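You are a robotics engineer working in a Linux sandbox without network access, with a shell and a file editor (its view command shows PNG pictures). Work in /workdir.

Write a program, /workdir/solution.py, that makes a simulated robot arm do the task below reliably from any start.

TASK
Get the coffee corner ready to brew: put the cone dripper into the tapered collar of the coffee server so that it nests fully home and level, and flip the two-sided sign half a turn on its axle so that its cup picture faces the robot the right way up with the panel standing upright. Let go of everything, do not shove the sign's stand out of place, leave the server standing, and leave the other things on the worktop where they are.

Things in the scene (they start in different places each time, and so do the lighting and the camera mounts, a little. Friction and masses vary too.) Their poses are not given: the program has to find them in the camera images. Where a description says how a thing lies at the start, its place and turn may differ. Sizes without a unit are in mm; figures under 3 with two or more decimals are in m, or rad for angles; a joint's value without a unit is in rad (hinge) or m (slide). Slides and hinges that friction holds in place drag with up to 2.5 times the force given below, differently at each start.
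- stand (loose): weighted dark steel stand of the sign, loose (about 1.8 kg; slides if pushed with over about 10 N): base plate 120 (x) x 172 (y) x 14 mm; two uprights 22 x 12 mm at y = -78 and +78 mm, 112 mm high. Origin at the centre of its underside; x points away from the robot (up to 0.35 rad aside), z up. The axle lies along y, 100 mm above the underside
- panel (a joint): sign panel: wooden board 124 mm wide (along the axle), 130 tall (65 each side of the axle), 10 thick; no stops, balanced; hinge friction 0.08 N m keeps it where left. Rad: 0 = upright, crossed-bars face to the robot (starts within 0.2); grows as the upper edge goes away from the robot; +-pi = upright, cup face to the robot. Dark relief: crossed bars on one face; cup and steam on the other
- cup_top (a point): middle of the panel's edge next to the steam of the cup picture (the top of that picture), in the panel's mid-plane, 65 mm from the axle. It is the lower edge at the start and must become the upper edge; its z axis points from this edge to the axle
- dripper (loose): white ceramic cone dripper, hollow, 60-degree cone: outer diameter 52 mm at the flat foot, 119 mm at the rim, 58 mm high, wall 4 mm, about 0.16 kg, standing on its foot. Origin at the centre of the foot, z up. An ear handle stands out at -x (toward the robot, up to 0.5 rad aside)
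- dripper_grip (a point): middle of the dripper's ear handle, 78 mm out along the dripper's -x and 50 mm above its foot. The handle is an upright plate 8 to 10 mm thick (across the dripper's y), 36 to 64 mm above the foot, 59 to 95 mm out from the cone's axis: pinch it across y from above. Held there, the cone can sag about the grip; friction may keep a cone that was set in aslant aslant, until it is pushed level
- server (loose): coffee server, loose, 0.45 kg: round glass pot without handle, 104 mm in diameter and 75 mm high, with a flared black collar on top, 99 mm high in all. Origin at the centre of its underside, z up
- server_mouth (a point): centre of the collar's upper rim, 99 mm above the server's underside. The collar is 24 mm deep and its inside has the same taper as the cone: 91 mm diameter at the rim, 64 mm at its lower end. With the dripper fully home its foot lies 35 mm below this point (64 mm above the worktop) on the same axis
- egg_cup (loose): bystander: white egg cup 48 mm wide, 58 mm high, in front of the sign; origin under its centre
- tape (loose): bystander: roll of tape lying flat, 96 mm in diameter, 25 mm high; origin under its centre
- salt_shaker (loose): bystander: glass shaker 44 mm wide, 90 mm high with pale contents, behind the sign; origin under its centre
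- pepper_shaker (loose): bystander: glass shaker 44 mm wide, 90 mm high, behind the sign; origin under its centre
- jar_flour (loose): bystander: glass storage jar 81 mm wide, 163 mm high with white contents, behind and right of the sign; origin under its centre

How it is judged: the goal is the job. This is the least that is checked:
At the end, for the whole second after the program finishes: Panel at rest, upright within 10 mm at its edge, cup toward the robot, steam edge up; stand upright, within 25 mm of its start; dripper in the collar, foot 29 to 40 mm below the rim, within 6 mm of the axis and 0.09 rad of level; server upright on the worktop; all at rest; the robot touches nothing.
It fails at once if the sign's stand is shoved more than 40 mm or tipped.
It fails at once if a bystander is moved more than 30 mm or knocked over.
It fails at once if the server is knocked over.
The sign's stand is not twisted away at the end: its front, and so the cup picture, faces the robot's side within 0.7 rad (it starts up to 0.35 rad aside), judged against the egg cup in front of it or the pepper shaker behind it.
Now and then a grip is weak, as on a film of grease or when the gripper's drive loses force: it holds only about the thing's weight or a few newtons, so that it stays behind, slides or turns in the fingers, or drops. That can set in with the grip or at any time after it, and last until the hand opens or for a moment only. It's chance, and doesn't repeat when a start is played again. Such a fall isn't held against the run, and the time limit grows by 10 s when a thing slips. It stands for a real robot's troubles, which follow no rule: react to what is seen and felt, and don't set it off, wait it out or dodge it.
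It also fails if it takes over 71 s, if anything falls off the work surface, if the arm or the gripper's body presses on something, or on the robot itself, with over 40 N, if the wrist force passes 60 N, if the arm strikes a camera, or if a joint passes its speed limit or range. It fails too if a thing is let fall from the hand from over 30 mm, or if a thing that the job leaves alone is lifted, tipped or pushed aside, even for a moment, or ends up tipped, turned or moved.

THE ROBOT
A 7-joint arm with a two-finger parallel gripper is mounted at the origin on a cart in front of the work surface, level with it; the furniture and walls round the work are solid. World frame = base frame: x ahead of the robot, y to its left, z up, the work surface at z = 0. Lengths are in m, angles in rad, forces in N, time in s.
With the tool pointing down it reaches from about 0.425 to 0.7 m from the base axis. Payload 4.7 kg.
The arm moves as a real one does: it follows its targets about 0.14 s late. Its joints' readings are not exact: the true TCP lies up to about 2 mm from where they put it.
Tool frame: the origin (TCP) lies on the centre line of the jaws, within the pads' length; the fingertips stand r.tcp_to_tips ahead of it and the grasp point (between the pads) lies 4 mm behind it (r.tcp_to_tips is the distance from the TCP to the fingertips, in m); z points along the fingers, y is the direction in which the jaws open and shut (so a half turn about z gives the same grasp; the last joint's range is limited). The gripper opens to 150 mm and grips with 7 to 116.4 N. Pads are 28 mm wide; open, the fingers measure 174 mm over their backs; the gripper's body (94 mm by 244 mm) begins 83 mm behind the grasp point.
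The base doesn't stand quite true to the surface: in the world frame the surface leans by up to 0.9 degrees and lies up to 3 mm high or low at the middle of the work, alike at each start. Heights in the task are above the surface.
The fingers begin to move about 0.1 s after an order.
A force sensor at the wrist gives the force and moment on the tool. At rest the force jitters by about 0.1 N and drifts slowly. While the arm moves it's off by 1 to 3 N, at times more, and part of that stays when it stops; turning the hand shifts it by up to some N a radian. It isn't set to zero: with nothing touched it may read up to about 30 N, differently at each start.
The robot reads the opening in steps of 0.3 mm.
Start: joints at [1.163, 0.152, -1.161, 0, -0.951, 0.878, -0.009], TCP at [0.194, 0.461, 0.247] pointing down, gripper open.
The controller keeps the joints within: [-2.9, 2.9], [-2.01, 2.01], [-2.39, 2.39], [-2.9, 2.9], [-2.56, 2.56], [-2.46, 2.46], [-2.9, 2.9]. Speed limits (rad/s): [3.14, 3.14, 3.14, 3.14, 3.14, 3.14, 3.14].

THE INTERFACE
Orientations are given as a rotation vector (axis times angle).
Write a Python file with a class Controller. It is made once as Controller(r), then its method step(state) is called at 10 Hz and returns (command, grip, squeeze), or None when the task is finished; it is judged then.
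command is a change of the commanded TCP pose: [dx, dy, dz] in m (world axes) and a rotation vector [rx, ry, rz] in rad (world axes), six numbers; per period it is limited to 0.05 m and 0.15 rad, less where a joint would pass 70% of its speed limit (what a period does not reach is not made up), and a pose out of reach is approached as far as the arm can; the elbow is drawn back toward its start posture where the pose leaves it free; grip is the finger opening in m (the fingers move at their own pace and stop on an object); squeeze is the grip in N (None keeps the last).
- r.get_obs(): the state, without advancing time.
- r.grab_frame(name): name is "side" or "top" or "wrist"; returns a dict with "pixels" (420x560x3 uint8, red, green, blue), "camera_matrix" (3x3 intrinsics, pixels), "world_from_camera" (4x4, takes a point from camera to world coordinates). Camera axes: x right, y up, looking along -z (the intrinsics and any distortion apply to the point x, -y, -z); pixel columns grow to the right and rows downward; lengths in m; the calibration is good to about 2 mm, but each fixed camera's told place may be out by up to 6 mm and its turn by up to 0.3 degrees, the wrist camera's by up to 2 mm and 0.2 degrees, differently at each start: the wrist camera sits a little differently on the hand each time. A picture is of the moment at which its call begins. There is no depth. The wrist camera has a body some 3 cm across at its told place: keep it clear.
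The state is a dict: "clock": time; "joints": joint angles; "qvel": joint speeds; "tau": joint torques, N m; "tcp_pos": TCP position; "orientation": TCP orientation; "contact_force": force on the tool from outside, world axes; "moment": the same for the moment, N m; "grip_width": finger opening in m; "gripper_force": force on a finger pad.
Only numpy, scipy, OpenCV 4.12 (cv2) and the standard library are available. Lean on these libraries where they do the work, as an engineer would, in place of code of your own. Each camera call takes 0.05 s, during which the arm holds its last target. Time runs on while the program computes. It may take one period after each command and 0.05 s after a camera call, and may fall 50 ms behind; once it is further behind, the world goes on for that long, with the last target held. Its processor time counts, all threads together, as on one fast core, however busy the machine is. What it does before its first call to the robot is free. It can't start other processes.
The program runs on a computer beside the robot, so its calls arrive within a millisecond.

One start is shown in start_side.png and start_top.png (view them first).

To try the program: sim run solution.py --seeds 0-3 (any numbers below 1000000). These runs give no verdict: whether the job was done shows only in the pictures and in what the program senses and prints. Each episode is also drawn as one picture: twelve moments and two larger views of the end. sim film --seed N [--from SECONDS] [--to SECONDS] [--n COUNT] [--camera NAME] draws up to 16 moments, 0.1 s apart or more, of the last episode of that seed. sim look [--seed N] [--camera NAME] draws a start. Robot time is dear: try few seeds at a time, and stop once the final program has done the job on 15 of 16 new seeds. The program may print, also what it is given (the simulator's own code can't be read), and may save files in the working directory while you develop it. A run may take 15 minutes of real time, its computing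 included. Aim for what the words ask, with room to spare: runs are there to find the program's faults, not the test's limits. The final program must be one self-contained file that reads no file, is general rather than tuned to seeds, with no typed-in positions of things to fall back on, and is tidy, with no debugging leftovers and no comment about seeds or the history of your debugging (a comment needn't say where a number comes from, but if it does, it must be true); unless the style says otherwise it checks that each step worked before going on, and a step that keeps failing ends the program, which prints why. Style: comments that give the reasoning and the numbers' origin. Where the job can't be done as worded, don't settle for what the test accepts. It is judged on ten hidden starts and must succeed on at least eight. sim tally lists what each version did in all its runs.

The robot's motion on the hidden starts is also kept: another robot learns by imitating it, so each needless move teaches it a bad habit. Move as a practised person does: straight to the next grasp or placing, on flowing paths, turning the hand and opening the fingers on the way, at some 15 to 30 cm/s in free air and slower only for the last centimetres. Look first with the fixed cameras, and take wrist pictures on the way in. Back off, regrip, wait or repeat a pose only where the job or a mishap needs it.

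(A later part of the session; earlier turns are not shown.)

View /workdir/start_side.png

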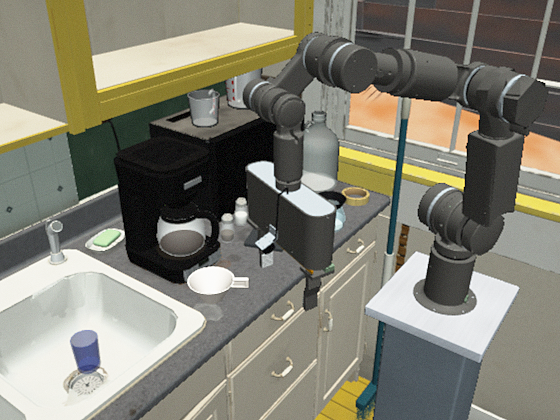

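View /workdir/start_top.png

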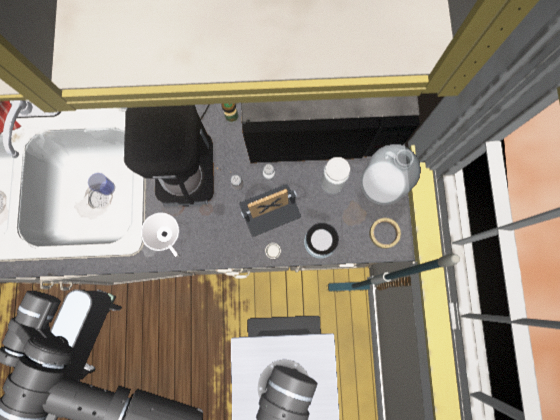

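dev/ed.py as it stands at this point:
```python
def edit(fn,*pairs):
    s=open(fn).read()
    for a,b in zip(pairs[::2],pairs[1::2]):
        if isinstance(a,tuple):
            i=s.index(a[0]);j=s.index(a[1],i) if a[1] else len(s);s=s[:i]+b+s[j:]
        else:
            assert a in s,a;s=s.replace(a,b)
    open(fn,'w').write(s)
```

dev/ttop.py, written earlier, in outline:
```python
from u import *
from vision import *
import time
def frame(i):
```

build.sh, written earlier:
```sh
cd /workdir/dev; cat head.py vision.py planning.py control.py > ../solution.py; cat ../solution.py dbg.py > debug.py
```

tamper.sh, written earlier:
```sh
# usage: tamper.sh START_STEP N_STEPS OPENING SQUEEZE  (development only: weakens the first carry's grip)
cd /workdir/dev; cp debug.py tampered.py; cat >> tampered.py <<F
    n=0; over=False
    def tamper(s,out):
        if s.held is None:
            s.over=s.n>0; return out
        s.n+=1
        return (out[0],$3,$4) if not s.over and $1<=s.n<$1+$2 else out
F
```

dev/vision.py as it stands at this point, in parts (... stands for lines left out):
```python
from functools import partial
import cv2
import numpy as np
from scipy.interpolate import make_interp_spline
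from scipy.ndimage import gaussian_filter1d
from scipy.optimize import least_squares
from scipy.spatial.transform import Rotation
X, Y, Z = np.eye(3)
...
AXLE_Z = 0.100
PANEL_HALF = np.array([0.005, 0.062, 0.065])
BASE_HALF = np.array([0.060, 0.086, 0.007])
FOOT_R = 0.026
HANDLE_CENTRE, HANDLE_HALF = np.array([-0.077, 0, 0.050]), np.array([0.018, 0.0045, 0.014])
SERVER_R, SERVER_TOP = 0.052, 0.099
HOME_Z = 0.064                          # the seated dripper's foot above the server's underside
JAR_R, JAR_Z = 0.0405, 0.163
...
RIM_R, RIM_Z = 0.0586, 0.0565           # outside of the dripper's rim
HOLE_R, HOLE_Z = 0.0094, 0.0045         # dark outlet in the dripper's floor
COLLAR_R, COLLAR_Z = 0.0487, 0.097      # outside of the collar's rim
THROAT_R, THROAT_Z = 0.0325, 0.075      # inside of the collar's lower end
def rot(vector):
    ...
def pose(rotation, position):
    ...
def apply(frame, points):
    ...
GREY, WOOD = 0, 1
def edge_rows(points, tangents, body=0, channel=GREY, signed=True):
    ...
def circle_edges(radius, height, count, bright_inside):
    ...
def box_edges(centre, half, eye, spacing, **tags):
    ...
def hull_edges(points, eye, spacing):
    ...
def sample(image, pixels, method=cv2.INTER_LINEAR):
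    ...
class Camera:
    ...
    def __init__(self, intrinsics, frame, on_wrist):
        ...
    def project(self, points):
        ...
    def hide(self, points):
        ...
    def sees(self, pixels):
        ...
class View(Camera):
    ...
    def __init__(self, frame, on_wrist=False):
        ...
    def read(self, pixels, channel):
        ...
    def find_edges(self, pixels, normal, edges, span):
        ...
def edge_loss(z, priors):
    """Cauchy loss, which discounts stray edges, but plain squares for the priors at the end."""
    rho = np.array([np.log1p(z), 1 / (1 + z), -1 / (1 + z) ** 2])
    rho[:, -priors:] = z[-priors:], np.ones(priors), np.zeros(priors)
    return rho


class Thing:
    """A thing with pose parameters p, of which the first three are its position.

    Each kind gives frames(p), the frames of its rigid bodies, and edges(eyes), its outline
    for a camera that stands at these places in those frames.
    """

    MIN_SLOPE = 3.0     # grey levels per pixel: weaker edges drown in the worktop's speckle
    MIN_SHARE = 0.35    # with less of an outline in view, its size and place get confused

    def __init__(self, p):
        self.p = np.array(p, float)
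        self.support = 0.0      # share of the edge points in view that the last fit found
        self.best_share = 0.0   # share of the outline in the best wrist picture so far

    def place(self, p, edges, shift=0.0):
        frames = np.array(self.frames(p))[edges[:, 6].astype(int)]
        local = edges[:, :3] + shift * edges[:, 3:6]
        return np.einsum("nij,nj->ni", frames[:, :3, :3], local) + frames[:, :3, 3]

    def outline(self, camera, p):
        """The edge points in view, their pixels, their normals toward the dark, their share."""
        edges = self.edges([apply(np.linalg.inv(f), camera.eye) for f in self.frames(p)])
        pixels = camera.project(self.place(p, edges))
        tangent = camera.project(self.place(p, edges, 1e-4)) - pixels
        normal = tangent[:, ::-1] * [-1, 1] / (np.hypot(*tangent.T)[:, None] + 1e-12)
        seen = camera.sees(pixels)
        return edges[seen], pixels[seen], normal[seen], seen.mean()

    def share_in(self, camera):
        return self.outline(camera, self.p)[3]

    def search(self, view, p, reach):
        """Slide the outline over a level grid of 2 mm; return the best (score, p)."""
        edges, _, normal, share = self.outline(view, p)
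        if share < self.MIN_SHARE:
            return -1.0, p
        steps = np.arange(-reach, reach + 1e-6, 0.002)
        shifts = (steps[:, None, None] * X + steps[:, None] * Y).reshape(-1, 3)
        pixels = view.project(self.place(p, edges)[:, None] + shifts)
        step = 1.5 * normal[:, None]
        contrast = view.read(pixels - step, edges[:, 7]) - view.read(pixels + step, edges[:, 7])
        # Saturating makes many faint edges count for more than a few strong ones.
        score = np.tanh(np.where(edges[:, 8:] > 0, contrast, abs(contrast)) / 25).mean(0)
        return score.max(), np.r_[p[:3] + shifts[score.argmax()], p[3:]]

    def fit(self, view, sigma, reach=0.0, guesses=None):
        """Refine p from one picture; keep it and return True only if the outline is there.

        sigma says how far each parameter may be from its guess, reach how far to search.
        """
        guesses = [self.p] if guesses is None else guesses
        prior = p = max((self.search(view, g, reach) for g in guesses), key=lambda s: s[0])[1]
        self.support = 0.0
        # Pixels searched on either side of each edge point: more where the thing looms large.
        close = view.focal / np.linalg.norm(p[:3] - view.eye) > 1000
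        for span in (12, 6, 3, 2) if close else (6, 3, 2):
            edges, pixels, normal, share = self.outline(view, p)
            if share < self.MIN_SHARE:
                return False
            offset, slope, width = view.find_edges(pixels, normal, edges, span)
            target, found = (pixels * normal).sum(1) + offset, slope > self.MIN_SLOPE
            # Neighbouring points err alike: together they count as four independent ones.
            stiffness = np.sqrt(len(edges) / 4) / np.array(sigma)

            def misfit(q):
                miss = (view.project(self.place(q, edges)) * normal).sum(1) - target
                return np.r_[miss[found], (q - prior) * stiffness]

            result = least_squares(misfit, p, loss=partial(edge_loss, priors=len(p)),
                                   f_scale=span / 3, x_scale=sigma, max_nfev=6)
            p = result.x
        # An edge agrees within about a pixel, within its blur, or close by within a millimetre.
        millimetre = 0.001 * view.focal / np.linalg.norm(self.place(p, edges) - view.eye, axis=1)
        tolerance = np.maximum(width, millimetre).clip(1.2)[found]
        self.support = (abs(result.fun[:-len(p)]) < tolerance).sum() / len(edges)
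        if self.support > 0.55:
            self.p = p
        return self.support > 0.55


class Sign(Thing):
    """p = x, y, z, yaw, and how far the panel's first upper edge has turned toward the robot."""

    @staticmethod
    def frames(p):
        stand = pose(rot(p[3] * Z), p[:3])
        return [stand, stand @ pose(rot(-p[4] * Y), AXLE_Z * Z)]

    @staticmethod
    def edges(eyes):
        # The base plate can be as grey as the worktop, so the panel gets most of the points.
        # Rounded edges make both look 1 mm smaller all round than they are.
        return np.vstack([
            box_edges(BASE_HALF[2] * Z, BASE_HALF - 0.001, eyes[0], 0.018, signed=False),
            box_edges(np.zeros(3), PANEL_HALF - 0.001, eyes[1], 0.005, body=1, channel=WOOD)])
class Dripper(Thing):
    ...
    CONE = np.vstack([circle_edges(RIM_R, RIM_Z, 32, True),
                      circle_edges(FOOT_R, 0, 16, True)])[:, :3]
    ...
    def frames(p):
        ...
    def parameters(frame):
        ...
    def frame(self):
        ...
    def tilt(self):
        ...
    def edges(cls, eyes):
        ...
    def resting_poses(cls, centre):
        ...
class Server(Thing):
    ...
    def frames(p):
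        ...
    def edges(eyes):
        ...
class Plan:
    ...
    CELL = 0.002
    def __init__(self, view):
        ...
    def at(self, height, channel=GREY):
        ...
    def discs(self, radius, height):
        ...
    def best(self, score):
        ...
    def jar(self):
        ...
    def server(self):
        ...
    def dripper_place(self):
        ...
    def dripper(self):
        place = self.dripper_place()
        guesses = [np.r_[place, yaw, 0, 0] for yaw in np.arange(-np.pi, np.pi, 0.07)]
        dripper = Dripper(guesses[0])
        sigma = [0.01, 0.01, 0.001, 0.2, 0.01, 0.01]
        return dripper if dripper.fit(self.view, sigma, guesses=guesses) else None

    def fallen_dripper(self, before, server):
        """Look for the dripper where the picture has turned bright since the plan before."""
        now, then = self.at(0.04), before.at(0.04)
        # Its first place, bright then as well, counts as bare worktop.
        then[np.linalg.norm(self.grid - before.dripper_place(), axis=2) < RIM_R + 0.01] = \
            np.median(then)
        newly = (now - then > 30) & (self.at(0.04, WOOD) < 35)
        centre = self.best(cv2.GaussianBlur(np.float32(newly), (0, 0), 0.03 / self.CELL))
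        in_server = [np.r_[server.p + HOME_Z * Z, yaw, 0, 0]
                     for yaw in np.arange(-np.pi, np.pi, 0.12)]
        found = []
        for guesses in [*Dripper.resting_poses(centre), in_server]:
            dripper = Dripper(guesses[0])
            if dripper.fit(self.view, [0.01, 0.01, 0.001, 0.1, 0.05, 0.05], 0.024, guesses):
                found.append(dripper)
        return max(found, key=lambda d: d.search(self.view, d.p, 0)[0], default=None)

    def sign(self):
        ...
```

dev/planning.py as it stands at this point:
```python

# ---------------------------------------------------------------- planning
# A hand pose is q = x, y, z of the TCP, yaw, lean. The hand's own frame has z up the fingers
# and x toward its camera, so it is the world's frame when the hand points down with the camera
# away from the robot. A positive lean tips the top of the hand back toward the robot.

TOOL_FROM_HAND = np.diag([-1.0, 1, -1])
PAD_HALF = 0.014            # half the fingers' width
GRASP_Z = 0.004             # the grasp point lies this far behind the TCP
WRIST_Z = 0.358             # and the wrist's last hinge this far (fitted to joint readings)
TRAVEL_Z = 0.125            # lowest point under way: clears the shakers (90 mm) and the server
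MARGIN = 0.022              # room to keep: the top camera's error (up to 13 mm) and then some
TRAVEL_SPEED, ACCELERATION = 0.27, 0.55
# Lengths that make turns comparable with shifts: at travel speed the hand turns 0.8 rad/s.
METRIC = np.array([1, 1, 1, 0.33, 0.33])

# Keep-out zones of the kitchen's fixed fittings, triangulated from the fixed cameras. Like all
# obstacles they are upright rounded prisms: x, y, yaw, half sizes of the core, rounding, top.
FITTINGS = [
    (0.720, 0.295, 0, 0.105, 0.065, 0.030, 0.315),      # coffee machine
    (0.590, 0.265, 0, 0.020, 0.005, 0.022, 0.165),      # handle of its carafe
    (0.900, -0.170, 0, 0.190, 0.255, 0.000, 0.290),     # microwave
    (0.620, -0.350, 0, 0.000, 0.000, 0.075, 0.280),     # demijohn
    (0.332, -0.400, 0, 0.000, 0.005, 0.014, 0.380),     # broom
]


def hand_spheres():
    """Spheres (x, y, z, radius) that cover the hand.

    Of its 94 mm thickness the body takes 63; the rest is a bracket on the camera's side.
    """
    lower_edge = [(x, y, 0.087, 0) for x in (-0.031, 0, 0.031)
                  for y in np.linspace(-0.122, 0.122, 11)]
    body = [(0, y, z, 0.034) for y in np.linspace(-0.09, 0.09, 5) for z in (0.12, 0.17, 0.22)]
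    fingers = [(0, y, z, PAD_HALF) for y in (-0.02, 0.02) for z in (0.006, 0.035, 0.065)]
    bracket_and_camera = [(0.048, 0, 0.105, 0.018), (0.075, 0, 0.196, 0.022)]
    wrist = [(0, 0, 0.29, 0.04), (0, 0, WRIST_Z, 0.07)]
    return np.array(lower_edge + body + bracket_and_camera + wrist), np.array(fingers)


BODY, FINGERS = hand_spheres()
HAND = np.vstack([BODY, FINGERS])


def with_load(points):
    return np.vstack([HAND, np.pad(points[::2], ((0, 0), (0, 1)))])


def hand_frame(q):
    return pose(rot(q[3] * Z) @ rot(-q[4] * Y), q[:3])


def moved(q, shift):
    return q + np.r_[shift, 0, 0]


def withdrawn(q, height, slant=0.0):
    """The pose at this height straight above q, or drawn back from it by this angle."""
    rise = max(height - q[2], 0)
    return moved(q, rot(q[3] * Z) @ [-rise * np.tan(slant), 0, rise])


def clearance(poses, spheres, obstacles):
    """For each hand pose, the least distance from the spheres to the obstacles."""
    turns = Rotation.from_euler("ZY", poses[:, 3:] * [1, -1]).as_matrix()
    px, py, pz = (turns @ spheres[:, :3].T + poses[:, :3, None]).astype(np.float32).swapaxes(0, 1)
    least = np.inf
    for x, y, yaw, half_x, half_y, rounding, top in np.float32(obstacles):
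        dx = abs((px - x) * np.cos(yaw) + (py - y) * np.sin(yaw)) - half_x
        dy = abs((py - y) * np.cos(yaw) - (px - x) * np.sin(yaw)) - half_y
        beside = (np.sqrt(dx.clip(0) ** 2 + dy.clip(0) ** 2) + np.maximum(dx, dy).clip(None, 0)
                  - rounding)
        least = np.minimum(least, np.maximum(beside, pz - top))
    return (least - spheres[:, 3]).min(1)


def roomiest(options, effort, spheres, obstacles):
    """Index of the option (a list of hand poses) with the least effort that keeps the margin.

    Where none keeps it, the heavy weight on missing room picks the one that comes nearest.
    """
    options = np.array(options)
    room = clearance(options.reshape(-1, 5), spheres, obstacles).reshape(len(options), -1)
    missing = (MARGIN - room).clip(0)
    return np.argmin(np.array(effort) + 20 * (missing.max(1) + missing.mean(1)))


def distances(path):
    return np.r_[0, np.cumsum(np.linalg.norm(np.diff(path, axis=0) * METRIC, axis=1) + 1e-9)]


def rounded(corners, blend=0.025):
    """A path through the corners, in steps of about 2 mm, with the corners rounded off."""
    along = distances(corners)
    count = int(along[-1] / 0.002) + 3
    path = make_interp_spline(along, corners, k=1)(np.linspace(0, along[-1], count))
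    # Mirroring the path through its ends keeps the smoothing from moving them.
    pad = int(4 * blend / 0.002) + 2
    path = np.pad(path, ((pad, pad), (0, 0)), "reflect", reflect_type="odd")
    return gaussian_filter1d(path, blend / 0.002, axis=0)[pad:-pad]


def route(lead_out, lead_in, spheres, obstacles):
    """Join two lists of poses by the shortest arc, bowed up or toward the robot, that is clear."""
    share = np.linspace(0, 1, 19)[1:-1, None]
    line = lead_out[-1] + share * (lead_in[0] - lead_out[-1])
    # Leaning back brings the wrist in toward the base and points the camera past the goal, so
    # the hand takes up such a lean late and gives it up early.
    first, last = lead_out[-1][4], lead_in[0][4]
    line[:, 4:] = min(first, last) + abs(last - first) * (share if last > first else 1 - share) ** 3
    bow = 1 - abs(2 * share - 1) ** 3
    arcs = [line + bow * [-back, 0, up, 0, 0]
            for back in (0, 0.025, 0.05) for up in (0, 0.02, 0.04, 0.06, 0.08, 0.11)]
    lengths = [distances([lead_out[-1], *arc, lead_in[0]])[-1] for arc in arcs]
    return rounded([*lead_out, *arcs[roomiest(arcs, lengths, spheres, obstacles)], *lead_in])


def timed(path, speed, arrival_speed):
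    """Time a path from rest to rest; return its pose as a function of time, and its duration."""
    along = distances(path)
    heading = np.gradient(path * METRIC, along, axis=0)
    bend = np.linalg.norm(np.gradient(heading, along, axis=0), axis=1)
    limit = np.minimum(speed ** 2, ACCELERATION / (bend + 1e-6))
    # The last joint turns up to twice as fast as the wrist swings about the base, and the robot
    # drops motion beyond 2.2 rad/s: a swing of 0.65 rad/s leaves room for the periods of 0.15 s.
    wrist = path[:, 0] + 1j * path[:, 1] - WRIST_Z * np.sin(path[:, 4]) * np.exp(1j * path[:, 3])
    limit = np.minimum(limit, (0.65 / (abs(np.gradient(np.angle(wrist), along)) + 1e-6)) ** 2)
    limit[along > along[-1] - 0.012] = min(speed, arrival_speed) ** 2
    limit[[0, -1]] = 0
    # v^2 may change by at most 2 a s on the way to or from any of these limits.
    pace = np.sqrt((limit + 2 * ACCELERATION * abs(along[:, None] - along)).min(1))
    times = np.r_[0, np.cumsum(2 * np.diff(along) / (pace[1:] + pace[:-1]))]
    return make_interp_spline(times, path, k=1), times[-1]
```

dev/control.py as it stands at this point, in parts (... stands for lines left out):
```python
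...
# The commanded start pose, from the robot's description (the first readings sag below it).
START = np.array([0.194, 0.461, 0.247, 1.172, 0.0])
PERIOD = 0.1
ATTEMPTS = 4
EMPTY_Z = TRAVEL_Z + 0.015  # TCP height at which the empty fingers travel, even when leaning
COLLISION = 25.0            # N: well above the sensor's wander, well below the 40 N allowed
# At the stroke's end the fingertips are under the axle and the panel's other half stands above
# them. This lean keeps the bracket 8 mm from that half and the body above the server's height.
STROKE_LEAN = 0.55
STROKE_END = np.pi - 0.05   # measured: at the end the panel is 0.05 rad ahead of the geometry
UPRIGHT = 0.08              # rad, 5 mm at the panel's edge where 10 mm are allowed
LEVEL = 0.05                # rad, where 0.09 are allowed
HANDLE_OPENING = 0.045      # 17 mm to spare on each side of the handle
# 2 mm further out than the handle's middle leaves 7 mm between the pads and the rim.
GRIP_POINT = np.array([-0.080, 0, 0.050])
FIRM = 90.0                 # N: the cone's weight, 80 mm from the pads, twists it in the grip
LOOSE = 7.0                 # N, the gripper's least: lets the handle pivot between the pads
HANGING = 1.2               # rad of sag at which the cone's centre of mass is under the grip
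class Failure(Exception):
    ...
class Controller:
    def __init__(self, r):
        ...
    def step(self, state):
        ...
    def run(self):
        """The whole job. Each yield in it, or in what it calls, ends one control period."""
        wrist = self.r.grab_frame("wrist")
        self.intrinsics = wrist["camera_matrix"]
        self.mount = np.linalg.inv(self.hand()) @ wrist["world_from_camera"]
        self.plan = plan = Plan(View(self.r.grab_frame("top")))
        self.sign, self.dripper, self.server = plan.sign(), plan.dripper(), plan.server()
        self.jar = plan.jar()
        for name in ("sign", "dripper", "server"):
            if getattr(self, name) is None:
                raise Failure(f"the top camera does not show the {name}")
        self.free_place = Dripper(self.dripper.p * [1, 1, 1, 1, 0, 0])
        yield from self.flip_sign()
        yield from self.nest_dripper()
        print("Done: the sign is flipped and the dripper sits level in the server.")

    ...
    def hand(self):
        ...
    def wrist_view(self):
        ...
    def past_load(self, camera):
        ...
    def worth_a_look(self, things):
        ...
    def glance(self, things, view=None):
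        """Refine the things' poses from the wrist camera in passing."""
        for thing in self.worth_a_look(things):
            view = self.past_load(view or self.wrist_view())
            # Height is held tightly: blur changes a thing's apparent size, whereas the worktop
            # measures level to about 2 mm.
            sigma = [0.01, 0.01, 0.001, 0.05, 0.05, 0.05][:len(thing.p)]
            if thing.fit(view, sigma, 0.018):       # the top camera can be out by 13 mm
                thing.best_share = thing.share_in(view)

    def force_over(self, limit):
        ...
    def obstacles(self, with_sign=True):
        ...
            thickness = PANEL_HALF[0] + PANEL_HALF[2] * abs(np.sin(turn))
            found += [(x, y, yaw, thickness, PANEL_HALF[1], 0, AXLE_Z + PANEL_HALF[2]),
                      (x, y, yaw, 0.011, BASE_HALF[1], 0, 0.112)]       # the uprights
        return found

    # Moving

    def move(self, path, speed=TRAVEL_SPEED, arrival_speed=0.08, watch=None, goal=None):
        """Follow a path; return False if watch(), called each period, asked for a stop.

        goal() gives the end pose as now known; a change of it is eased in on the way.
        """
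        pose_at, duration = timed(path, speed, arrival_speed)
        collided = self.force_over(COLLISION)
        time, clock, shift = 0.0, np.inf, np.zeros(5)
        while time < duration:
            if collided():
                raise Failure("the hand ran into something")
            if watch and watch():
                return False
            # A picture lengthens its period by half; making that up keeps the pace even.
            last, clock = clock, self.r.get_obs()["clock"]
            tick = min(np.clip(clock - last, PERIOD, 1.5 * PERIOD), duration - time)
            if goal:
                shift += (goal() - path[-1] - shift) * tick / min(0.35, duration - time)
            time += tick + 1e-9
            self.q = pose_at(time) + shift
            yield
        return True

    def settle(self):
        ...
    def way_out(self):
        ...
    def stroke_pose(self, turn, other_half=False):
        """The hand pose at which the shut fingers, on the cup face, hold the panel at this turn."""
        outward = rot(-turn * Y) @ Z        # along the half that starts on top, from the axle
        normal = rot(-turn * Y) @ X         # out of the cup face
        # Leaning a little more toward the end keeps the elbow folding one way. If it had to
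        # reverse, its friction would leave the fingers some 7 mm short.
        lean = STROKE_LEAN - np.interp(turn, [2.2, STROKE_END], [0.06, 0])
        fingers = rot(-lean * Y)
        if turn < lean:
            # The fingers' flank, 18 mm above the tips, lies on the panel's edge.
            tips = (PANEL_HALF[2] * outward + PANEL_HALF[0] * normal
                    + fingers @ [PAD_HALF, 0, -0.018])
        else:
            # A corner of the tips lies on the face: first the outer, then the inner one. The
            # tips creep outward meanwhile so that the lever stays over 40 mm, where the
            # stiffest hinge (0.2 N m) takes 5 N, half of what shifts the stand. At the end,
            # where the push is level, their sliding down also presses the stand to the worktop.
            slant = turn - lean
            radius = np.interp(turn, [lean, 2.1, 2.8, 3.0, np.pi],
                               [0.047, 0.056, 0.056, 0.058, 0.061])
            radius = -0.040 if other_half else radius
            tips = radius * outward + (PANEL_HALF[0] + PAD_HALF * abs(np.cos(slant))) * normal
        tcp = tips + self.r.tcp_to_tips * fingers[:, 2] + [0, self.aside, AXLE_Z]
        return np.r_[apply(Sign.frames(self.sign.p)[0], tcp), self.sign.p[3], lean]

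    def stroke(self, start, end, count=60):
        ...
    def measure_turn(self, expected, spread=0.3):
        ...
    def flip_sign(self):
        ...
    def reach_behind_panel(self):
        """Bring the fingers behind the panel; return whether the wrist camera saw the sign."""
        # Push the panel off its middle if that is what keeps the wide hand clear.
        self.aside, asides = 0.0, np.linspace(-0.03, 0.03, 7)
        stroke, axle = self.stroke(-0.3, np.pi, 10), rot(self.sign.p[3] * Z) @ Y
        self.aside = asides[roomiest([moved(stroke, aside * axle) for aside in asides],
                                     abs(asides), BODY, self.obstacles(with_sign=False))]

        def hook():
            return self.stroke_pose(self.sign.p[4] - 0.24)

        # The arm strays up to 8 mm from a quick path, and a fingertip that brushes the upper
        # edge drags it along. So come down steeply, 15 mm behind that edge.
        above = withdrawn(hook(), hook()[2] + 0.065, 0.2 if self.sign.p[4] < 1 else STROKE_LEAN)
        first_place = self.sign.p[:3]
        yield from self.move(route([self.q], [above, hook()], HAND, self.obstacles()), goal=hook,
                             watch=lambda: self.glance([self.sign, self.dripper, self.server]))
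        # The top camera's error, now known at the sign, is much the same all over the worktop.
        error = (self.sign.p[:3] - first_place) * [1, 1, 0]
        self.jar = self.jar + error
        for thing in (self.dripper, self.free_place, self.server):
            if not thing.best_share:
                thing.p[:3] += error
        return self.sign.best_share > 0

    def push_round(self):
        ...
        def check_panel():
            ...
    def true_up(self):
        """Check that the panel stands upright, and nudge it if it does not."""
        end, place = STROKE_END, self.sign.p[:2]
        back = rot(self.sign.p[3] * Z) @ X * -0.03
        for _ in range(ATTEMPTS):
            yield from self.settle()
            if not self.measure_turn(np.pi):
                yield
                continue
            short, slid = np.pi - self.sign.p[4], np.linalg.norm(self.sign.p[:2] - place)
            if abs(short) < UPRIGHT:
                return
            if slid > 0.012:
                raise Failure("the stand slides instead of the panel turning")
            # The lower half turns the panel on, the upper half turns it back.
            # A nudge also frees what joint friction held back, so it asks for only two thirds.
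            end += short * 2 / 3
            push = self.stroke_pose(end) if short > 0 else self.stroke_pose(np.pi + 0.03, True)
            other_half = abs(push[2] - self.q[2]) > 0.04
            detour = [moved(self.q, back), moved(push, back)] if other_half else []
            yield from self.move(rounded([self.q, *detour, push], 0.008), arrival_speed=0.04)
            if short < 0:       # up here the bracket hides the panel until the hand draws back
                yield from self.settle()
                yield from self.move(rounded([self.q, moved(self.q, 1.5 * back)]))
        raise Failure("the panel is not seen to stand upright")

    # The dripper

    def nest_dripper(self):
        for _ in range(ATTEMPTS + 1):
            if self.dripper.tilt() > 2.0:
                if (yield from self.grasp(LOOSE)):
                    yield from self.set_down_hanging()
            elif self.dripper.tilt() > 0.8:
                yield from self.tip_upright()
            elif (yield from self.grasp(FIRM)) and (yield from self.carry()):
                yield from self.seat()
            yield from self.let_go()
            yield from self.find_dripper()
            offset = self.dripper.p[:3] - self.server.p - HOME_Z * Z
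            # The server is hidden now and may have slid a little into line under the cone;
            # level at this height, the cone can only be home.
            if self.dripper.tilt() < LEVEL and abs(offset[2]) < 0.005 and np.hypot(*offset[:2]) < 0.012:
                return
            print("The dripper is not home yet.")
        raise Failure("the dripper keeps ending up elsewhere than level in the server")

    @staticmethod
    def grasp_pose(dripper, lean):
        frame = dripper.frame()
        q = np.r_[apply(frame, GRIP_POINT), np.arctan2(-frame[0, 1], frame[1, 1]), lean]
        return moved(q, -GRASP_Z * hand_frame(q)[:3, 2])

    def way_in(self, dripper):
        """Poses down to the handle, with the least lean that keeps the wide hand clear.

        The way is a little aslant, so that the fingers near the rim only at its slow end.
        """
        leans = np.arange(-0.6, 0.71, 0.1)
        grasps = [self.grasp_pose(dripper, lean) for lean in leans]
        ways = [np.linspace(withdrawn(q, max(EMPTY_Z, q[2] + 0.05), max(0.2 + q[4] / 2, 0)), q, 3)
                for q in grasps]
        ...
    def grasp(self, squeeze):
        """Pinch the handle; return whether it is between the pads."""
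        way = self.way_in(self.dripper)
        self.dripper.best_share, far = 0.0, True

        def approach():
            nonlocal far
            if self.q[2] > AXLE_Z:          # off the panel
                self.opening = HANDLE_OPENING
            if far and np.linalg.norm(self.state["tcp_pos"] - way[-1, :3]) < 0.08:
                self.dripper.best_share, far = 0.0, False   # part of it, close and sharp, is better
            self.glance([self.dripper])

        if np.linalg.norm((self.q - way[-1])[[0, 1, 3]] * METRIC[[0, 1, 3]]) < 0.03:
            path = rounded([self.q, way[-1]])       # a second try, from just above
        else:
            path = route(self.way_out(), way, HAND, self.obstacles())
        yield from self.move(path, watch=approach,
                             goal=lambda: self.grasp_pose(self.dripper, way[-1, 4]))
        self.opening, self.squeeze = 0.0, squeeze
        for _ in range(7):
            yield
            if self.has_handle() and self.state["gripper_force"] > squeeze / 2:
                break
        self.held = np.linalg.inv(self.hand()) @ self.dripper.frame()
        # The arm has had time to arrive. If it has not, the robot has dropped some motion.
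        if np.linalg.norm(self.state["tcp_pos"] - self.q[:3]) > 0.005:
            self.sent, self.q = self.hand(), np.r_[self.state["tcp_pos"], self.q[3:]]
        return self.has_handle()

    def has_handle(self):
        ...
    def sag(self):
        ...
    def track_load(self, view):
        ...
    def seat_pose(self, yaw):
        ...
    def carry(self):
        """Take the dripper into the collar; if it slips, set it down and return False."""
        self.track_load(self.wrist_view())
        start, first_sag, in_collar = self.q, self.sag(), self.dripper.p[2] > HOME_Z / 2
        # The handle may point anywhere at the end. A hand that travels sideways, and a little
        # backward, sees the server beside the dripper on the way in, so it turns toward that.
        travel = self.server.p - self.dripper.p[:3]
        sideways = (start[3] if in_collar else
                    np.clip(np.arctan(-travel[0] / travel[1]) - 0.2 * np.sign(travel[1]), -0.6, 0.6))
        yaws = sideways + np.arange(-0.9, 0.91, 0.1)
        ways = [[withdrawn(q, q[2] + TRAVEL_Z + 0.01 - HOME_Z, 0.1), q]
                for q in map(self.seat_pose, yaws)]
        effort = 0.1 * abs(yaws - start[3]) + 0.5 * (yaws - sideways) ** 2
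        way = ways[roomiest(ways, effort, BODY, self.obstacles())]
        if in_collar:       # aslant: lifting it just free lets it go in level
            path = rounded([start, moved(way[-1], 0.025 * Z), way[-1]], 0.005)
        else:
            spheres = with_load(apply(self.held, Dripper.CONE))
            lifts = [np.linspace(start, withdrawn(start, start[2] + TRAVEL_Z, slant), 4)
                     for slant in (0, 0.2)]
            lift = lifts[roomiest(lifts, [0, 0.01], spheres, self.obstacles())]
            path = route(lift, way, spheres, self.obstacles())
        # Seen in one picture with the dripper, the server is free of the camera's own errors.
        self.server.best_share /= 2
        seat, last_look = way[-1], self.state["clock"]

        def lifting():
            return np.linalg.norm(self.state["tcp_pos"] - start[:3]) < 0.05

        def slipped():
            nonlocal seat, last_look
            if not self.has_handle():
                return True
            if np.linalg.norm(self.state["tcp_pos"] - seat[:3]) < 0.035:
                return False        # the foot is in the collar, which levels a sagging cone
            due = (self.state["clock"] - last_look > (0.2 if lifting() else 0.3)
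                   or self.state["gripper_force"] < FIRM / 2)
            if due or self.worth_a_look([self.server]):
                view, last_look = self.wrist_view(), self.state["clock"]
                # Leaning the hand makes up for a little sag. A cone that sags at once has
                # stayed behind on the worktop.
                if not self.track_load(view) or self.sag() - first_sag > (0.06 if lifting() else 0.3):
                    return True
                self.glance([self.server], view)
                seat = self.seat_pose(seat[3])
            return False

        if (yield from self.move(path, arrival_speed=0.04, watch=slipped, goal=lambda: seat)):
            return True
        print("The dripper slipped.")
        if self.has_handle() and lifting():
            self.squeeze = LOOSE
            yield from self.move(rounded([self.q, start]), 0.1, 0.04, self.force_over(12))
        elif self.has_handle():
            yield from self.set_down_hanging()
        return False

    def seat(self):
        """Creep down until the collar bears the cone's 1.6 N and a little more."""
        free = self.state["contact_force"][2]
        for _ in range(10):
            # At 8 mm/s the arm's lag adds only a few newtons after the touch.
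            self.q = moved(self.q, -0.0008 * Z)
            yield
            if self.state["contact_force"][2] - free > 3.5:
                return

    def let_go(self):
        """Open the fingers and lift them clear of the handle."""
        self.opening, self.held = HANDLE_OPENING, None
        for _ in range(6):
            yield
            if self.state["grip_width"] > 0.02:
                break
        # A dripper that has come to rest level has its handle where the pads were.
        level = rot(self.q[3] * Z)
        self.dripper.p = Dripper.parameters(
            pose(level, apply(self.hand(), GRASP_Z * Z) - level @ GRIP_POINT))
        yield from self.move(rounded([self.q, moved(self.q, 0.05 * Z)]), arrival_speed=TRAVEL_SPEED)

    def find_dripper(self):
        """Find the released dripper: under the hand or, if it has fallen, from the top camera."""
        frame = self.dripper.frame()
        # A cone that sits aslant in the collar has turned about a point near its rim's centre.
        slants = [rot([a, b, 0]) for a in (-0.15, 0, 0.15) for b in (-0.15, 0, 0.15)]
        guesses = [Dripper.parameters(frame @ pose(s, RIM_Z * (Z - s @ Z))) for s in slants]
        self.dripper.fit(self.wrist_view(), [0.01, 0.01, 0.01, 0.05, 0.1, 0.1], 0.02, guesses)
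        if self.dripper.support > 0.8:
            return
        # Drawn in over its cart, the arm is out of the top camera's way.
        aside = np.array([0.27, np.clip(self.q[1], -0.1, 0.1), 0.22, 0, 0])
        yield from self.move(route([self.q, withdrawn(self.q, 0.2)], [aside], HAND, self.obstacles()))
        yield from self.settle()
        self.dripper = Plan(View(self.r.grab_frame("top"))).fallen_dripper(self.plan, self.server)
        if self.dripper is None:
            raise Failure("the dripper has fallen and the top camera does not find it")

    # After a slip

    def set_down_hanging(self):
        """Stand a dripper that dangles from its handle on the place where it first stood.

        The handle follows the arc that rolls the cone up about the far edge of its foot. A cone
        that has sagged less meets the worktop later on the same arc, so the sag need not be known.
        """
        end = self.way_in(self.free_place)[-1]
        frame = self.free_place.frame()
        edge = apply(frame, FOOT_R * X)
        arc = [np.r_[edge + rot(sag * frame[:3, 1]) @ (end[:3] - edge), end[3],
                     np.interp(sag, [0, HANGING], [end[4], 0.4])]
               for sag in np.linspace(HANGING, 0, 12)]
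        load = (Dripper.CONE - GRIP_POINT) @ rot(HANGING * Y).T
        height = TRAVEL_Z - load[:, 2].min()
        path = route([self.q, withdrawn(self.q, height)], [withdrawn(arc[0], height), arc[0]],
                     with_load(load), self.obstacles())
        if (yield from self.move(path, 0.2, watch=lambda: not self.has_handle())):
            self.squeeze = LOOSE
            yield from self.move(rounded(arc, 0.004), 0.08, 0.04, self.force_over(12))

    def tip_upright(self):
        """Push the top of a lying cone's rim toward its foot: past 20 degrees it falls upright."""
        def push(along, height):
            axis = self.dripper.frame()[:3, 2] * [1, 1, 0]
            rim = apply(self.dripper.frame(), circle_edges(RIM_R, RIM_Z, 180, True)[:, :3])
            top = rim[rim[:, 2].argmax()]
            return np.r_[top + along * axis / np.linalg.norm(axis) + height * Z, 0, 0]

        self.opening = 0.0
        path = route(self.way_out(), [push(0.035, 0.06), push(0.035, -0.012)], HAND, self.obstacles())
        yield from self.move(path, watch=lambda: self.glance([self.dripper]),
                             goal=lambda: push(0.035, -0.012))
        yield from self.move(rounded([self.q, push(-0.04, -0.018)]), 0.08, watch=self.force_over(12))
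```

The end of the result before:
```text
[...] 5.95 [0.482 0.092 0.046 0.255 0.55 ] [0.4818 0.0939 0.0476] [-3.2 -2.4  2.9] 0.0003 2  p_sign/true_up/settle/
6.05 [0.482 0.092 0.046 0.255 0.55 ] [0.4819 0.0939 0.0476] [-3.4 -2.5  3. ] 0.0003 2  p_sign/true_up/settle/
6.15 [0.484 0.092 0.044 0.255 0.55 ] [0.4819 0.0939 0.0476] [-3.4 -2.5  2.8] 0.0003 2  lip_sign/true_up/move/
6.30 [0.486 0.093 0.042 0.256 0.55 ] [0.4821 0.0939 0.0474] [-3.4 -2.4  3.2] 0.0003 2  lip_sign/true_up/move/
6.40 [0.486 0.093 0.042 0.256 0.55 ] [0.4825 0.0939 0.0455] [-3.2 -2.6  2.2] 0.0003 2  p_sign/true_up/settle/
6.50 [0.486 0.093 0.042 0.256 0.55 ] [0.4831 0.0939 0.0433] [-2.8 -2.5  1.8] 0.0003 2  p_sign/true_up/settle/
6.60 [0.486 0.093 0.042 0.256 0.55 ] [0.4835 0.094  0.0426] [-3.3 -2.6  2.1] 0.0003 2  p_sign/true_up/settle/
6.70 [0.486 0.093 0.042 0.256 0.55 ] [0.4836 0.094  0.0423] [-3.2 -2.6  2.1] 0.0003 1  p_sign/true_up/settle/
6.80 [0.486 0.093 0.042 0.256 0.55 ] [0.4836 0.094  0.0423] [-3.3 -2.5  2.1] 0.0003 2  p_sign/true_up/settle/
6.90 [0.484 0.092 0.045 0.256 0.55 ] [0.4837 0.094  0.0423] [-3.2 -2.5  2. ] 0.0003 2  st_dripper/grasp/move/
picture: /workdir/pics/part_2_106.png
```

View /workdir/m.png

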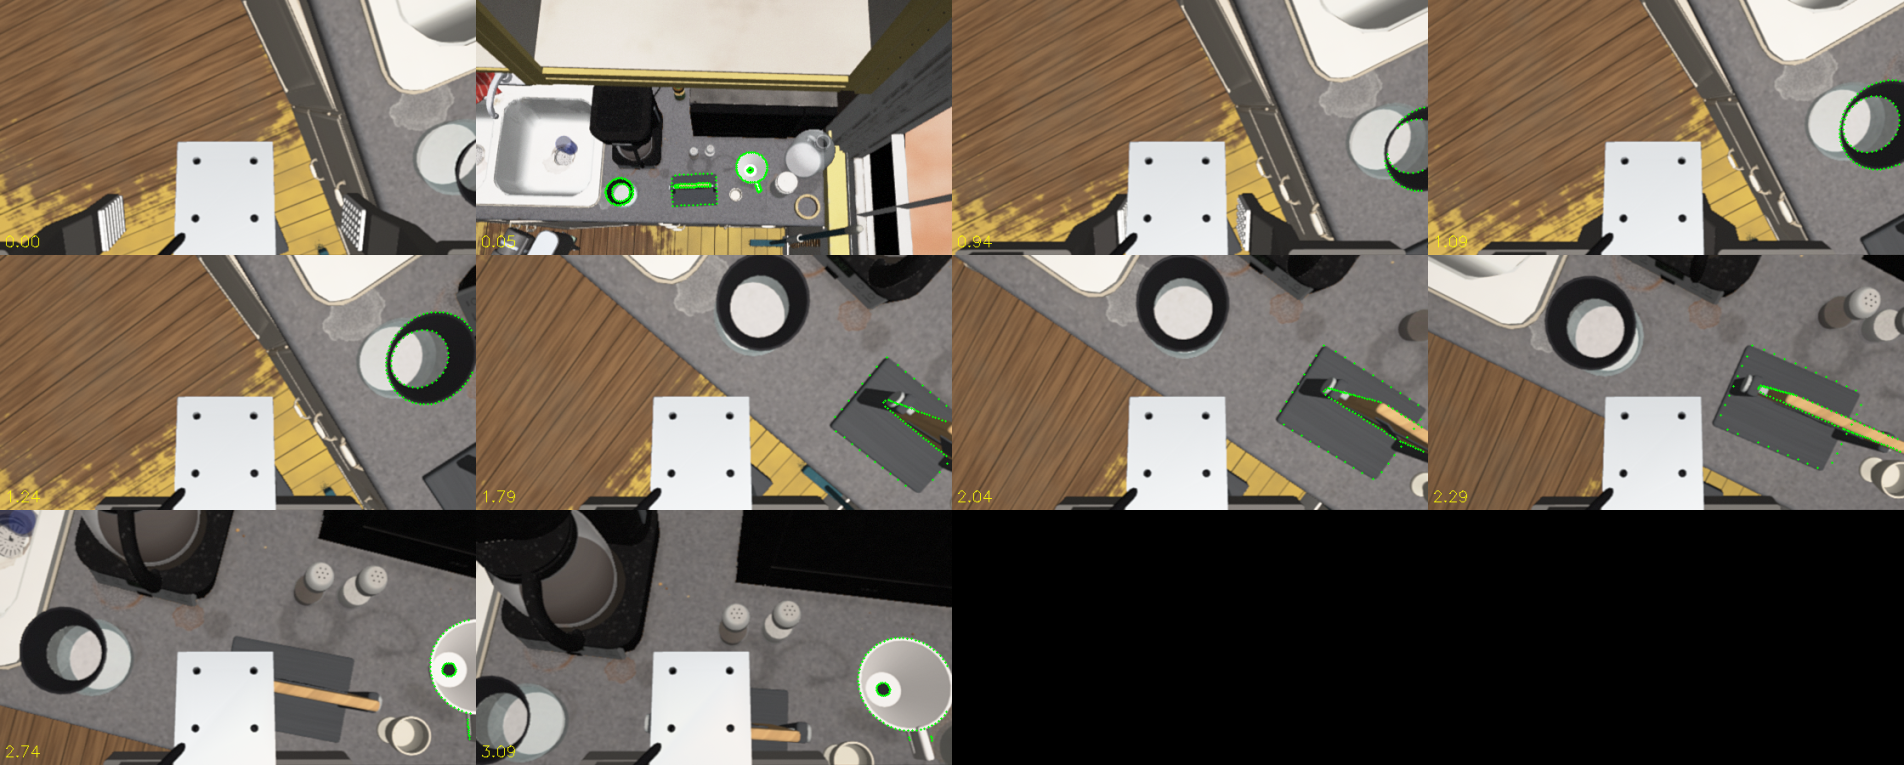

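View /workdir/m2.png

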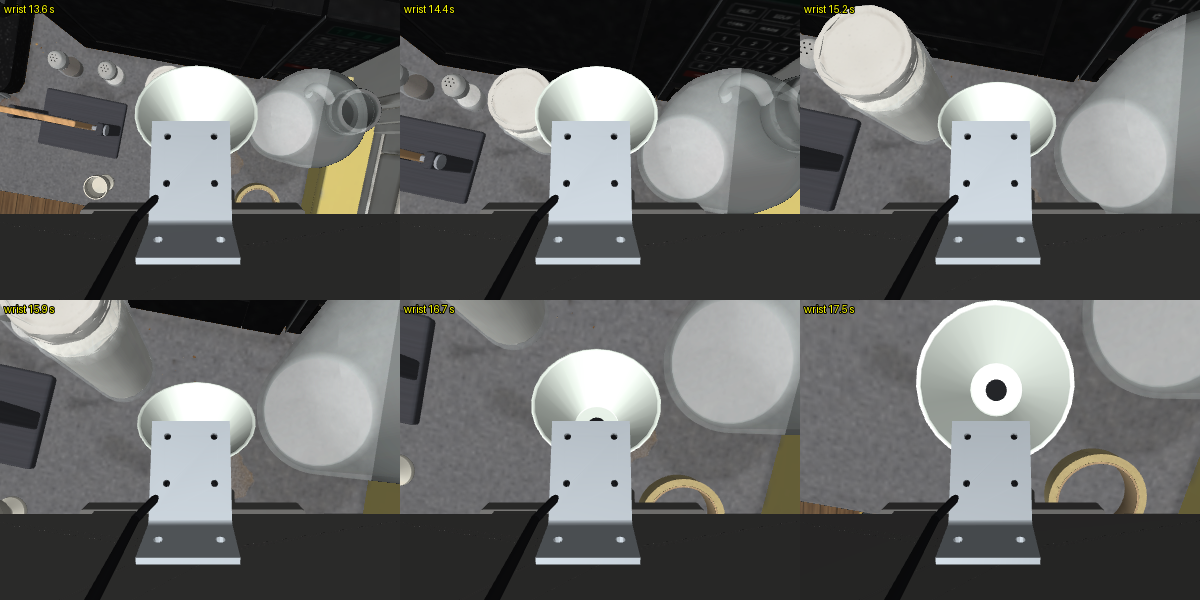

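```bash
cd /workdir/dev; python3 - <<'E'
from ed import edit
edit('vision.py',
("    def fallen_dripper","        centre = self.best(cv2.Gauss"),
'''    def erase(self, dripper):
        """Paint the dripper over with the worktop's colour, the commonest in the maps."""
        points = np.vstack([1.15 * Dripper.CONE, [(-0.105, y, 0.05) for y in (-0.015, 0.015)]])
        hull = cv2.convexHull(self.view.project(apply(dripper.frame(), points)).astype(np.int32))
        for channel, image in enumerate(self.view.channels):
            cv2.fillConvexPoly(image, hull, float(np.median(self.at(0, channel))))

    def room(self, points):
        """How far these points are from anything that does not look like bare worktop."""
        grey, wood = (cv2.medianBlur(self.at(0, channel), 5) for channel in (GREY, WOOD))
        bare = (abs(grey / np.median(grey) - 1) < 0.3) & (wood < 35)    # stains stay within this
        distance = cv2.distanceTransform(np.uint8(bare), cv2.DIST_L2, 5) * self.CELL
        return sample(distance, (points - self.grid[0, 0])[None, :, 1::-1] / self.CELL)[0]

    def fallen_dripper(self, before, server):
        """Look for the dripper where the picture is whiter than in a plan without it."""
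        newly = (self.at(0.04) - before.at(0.04) > 30) & (self.at(0.04, WOOD) < 35)
''')
edit('planning.py',"def timed(path, speed, arrival_speed):","def timed(path, speed, arrival_speed, departure_speed):",
"    limit[[0, -1]] = 0\n","    limit[along < 0.02] = limit[along < 0.02].clip(None, departure_speed ** 2)\n    limit[[0, -1]] = 0\n")
edit('control.py',
("STROKE_END = ","UPRIGHT ="),"STROKE_END = np.pi + 0.045  # measured: at the end the panel trails the plain geometry by this\n",
"keeps the bracket 8 mm from that half","keeps the bracket off that half",
"STROKE_LEAN - np.interp(turn, [2.2, STROKE_END], [0.06, 0])","STROKE_LEAN + 0.06 * (max(turn, 2.2) - STROKE_END)",
"2.8, 3.0, np.pi]","2.8, 3.0, STROKE_END]",
'''            # A nudge also frees what joint friction held back, so it asks for only two thirds.
            end += short * 2 / 3
''','''            end += short
''',"self.stroke_pose(np.pi + 0.03, True)","self.stroke_pose(np.pi - 0.03, True)",
"        self.free_place = Dripper(self.dripper.p * [1, 1, 1, 1, 0, 0])\n","        plan.erase(self.dripper)\n",
"self.dripper, self.free_place, self.server","self.dripper, self.server",
'''            if thing.fit(view, sigma, 0.018):       # the top camera can be out by 13 mm
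''','''            # The top camera can be out by 13 mm, an earlier wrist picture by very little.
            if thing.fit(view, sigma, 0.004 if thing.best_share > 0.55 else 0.018):
''',
"    def move(self, path, speed=TRAVEL_SPEED, arrival_speed=0.08, watch=None, goal=None):",
"    def move(self, path, speed=TRAVEL_SPEED, arrival_speed=0.08, watch=None, goal=None,\n             departure_speed=TRAVEL_SPEED):",
"timed(path, speed, arrival_speed)","timed(path, speed, arrival_speed, departure_speed)",
("    def nest_dripper","    @staticmethod\n    def grasp_pose"),
'''    def nest_dripper(self):
        """One round normally. After a mishap, carry on from however the dripper is found."""
        for _ in range(ATTEMPTS + 1):
            if self.dripper.tilt() > 2.0:       # upturned: lifted loosely, it swings down
                if (yield from self.grasp(LOOSE)):
                    yield from self.set_down_hanging()
            elif self.dripper.tilt() > 0.8:     # on its side
                yield from self.tip_upright()
            elif (yield from self.grasp(FIRM)) and (yield from self.carry()):
                yield from self.seat()
            yield from self.let_go()
            yield from self.find_dripper()
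            if self.is_home():
                clear = withdrawn(self.q, HOME_Z + 0.1)     # the tips 28 mm above the handle
                yield from self.move(rounded([self.q, clear]), arrival_speed=TRAVEL_SPEED)
                self.look_under_hand()
                if self.is_home():
                    return
            print("The dripper is not home yet.")
        raise Failure("the dripper keeps ending up elsewhere than level in the server")

    def is_home(self):
        # The server is hidden by now and may have slid a little into line under the cone; level
        # and at this height, the cone can only be home.
        offset = self.dripper.p[:3] - self.server.p - HOME_Z * Z
        return (self.dripper.tilt() < LEVEL and abs(offset[2]) < 0.005
                and np.hypot(*offset[:2]) < 0.015)

''',
'''            path = rounded([self.q, way[-1]])       # a second try, from just above''',
'''            path = rounded([self.q, way[-1]])       # a second try, from where the hand let go''',
("            due = (self.state","                view, last_look"),
'''            weak = self.state["gripper_force"] < 0.7 * FIRM
            if weak and lifting():
                return True
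            due = weak or self.state["clock"] - last_look > (0.2 if lifting() else 0.3)
''',
'''        if (yield from self.move(path, arrival_speed=0.04, watch=slipped, goal=lambda: seat)):''',
'''        if (yield from self.move(path, departure_speed=0.08, arrival_speed=0.04, watch=slipped,
                                 goal=lambda: seat)):''',
'''            if self.state["contact_force"][2] - free > 3.5:
                return
''','''            if self.state["contact_force"][2] - free > 3.0:
                # Sinking any further would push the handle down as the fingers open.
                self.q = moved(self.q, (self.state["tcp_pos"][2] - self.q[2]).clip(0, 0.002) * Z)
                return
''',
("    def let_go","        # Drawn in over"),
'''    def let_go(self):
        if self.held is None:
            return
        self.opening, self.held = HANDLE_OPENING, None
        for _ in range(6):
            yield
            if self.state["grip_width"] > 0.02:
                break
        # A dripper that has come to rest level has its handle where the pads were.
        level = rot(self.q[3] * Z)
        self.dripper.p = Dripper.parameters(
            pose(level, apply(self.hand(), GRASP_Z * Z) - level @ GRIP_POINT))

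    def look_under_hand(self):
        """Measure the dripper near where it is expected; False if it is not there."""
        view, frame = self.wrist_view(), self.dripper.frame()
        # A cone that sits aslant in the collar has turned about a point near its rim's centre.
        for angles in ([0.0], np.linspace(-0.4, 0.4, 7)):
            slants = [rot([a, b, 0]) for a in angles for b in angles]
            guesses = [Dripper.parameters(frame @ pose(s, RIM_Z * (Z - s @ Z))) for s in slants]
            self.dripper.fit(view, [0.01, 0.01, 0.01, 0.05, 0.2, 0.2], 0.02, guesses)
            if self.dripper.support > 0.85:
                return True
        return False

    def find_dripper(self):
        """Find the released dripper: under the hand or, if it has fallen, from the top camera."""
        if self.dripper.tilt() < 0.8 and self.look_under_hand():
            return
''',
("    def set_down_hanging","    def tip_upright"),
'''    def set_down_hanging(self):
        """Stand a dripper that dangles from its handle on the nearest roomy patch of worktop.

        The handle follows the arc that rolls the cone up about the far edge of its foot. A cone
        that has sagged less meets the worktop later on the same arc, so the sag need not be known.
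        """
        def arc(place):
            frame = pose(rot(place[3] * Z), place[:3])
            grips = [FOOT_R * X + rot(sag * Y) @ (GRIP_POINT - FOOT_R * X) - GRASP_Z * Z
                     for sag in np.linspace(HANGING, 0, 9)]
            return [np.r_[grip, place[3], 0] for grip in apply(frame, grips)]

        places = np.array([(*point, yaw) for point in self.plan.grid[::10, ::10].reshape(-1, 3)
                           for yaw in np.linspace(-1.2, 1.2, 9)])
        ahead = np.outer(np.cos(places[:, 3]), X) + np.outer(np.sin(places[:, 3]), Y)
        # Room is needed for the cone standing, for it coming down half sagged, and for the fingers.
        missing = sum((need - self.plan.room(places[:, :3] + offset * ahead)).clip(0)
                      for offset, need in ((0, 0.07), (0.1, 0.06), (-0.07, 0.02)))
        effort = 20 * missing + 0.3 * np.linalg.norm((places - self.q[:4]) * METRIC[:4], axis=1)
        best = effort.argsort()[:40]
        load = np.vstack([(Dripper.CONE - GRIP_POINT) @ rot(sag * Y).T
                          for sag in (HANGING / 3, HANGING)])
        arcs = [arc(place) for place in places[best]]
        # Once on the arc, the cone stays put instead of moving along with the hand.
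        effort = effort[best] + 20 * (MARGIN - clearance(np.array(arcs)[:, 0], with_load(load),
                                                         self.obstacles())).clip(0)
        roll = arcs[roomiest(arcs, effort, BODY, self.obstacles())]
        height = TRAVEL_Z - load[:, 2].min()
        path = route([self.q, withdrawn(self.q, height)], [withdrawn(roll[0], height), roll[0]],
                     with_load(load), self.obstacles())
        if (yield from self.move(path, 0.2, watch=lambda: not self.has_handle())):
            self.squeeze = LOOSE
            yield from self.move(rounded(roll, 0.006), 0.08, 0.04, self.force_over(12))

''')
E
sh build.sh; cat > troom.py <<'E'
from ttop import *
ims=[]
for i in (0,15,20,21,23,31,34,45,56):
    P=Plan(View(frame(i)));P.erase(P.dripper());r=np.array([P.room(g) for g in P.grid]);g=P.at(0)
    ims.append(np.dstack([g,g+80*(r>.07),g+80*(r==0)]).clip(0,255)[::-1,::-1].astype(np.uint8))
cv2.imwrite('../m.png',np.vstack([np.hstack(ims[i:i+3]) for i in (0,3,6)]))
E
python3 troom.py; cd ..; sh dev/tamper.sh 12 999 0.0102 7; sim run dev/tampered.py --seeds 107-109
```

View /workdir/m.png

```text
seed 107: stopped at 0.00 s: the program stopped with an error, or used up its computing time (0.0 s)
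  peaks (forces smoothed over 0.04 s; joint_speed as a share of its limit): {'wrist_N': 0.0, 'joint_speed': 0.0}
  printed:
    Traceback (most recent call last):
      File "/workdir/dev/tampered.py", line 975
        view, last_look = self.wrist_view(), self.state["clock"]
    IndentationError: unexpected indent
seed 108: stopped at 0.00 s: the program stopped with an error, or used up its computing time (0.0 s)
  peaks (forces smoothed over 0.04 s; joint_speed as a share of its limit): {'wrist_N': 0.0, 'joint_speed': 0.0}
  printed:
    Traceback (most recent call last):
      File "/workdir/dev/tampered.py", line 975
        view, last_look = self.wrist_view(), self.state["clock"]
    IndentationError: unexpected indent
seed 109: stopped at 0.00 s: the program stopped with an error, or used up its computing time (0.0 s)
  peaks (forces smoothed over 0.04 s; joint_speed as a share of its limit): {'wrist_N': 0.0, 'joint_speed': 0.0}
  printed:
    Traceback (most recent call last):
      File "/workdir/dev/tampered.py", line 975
        view, last_look = self.wrist_view(), self.state["clock"]
    IndentationError: unexpected indent
3 run
```

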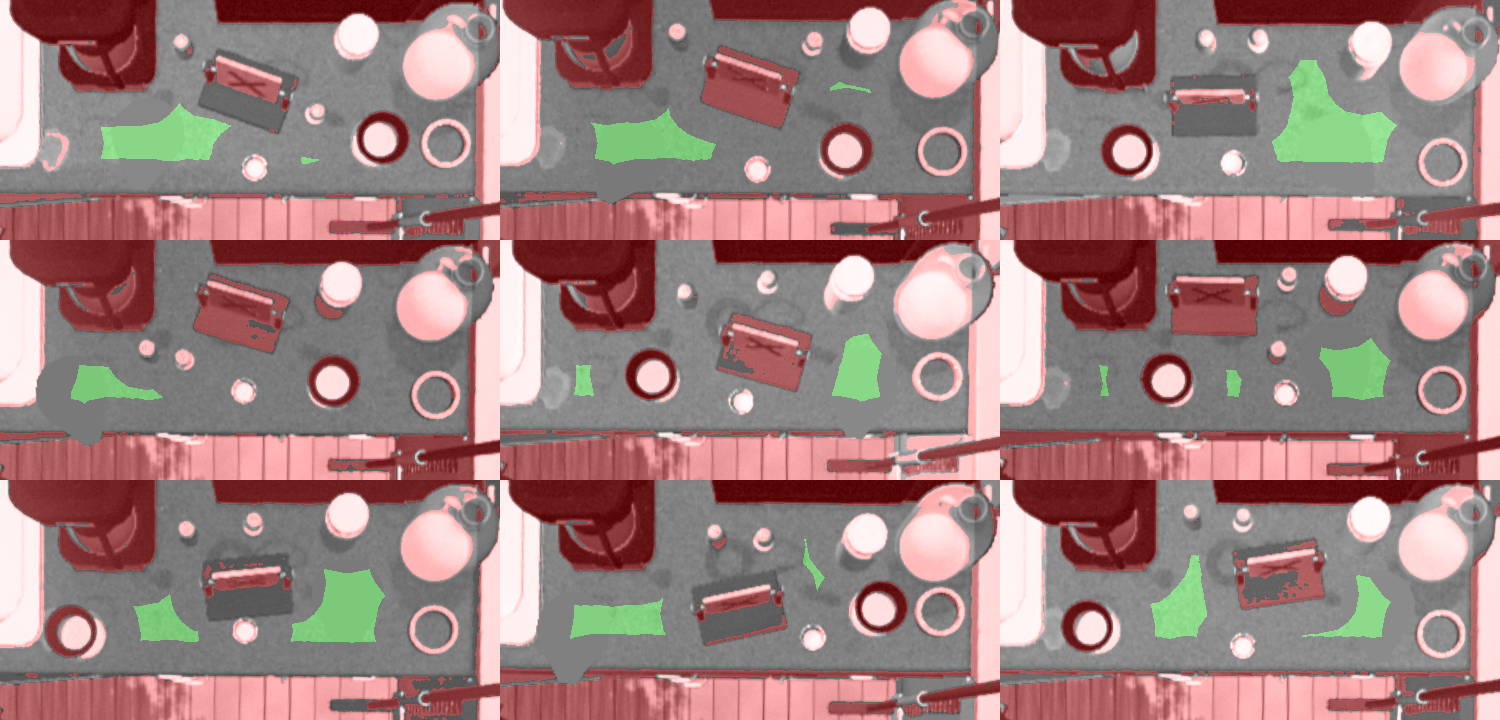

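```bash
cd /workdir/dev; python3 - <<'E'
from ed import edit
edit('vision.py',"def room(self, points):","def room(self, points, sign):",
"        distance = cv2.distanceTransform","""        local = apply(np.linalg.inv(sign.frames(sign.p)[0]), self.grid)
        bare &= (abs(local) > BASE_HALF)[..., :2].any(2)                # as can the base plate
        distance = cv2.distanceTransform""","# stains stay within this","# stains pass this test")
edit('control.py',"(0.2 if lifting() else 0.3)\n","(0.2 if lifting() else 0.3)\n            if due or self.worth_a_look([self.server]):\n",
"offset * ahead))","offset * ahead, self.sign))")
E
sh build.sh; cd ..; sh dev/tamper.sh 12 999 0.0102 7; python3 -m py_compile dev/tampered.py && sim run dev/tampered.py --seeds 107-109
```

```text
seed 107: ran (17.61 s, 0.41 s of it while the program computed)
  peaks (forces smoothed over 0.04 s; joint_speed as a share of its limit): {'wrist_N': 11.96, 'joint_speed': 0.43}
  printed:
    The dripper slipped.
    The dripper is not home yet.
    Done: the sign is flipped and the dripper sits level in the server.
    /workdir/data/r11435104.pkl
    sign [ 0.464   0.1048 -0.0036  0.1767  3.1519] moved [-0.0086 -0.0033 -0.0035  0.0023] sup 0.82 aside 0.0 frames 30 failed []
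    later [3.149, 3.146, 3.155, 3.167]
    dripper-server [ 0.0006 -0.0005  0.0632] tilt 0.016 share 0.89
seed 108: ran (17.35 s, 0.3 s of it while the program computed)
  peaks (forces smoothed over 0.04 s; joint_speed as a share of its limit): {'wrist_N': 7.85, 'joint_speed': 0.52}
  printed:
    The dripper slipped.
    The dripper is not home yet.
    Done: the sign is flipped and the dripper sits level in the server.
    /workdir/data/r97549324.pkl
    sign [ 0.6099  0.0053 -0.0038 -0.1021  3.1171] moved [ 0.0015 -0.0009 -0.0038 -0.0003] sup 0.80 aside 0.0 frames 27 failed []
    later []
    dripper-server [ 0.0012 -0.0009  0.0652] tilt 0.014 share 0.83
seed 109: ran (20.0 s, 0.55 s of it while the program computed)
  peaks (forces smoothed over 0.04 s; joint_speed as a share of its limit): {'wrist_N': 9.25, 'joint_speed': 0.46}
  printed:
    The dripper slipped.
    The dripper is not home yet.
    The dripper slipped.
    The dripper is not home yet.
    Done: the sign is flipped and the dripper sits level in the server.
    /workdir/data/r5270016.pkl
    sign [ 0.468   0.1383 -0.0026 -0.1146  3.0778] moved [-0.0011 -0.0013 -0.0025  0.0004] sup 0.82 aside 0.0 frames 35 failed []
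    later [3.072, 3.081, 3.073, 3.071]
    dripper-server [0.001  0.001  0.0646] tilt 0.012 share 0.86
seed 107 drawn, picture: /workdir/pics/film_29_107.png
seed 108 drawn, picture: /workdir/pics/film_29_108.png
seed 109 drawn, picture: /workdir/pics/film_29_109.png
3 run
```

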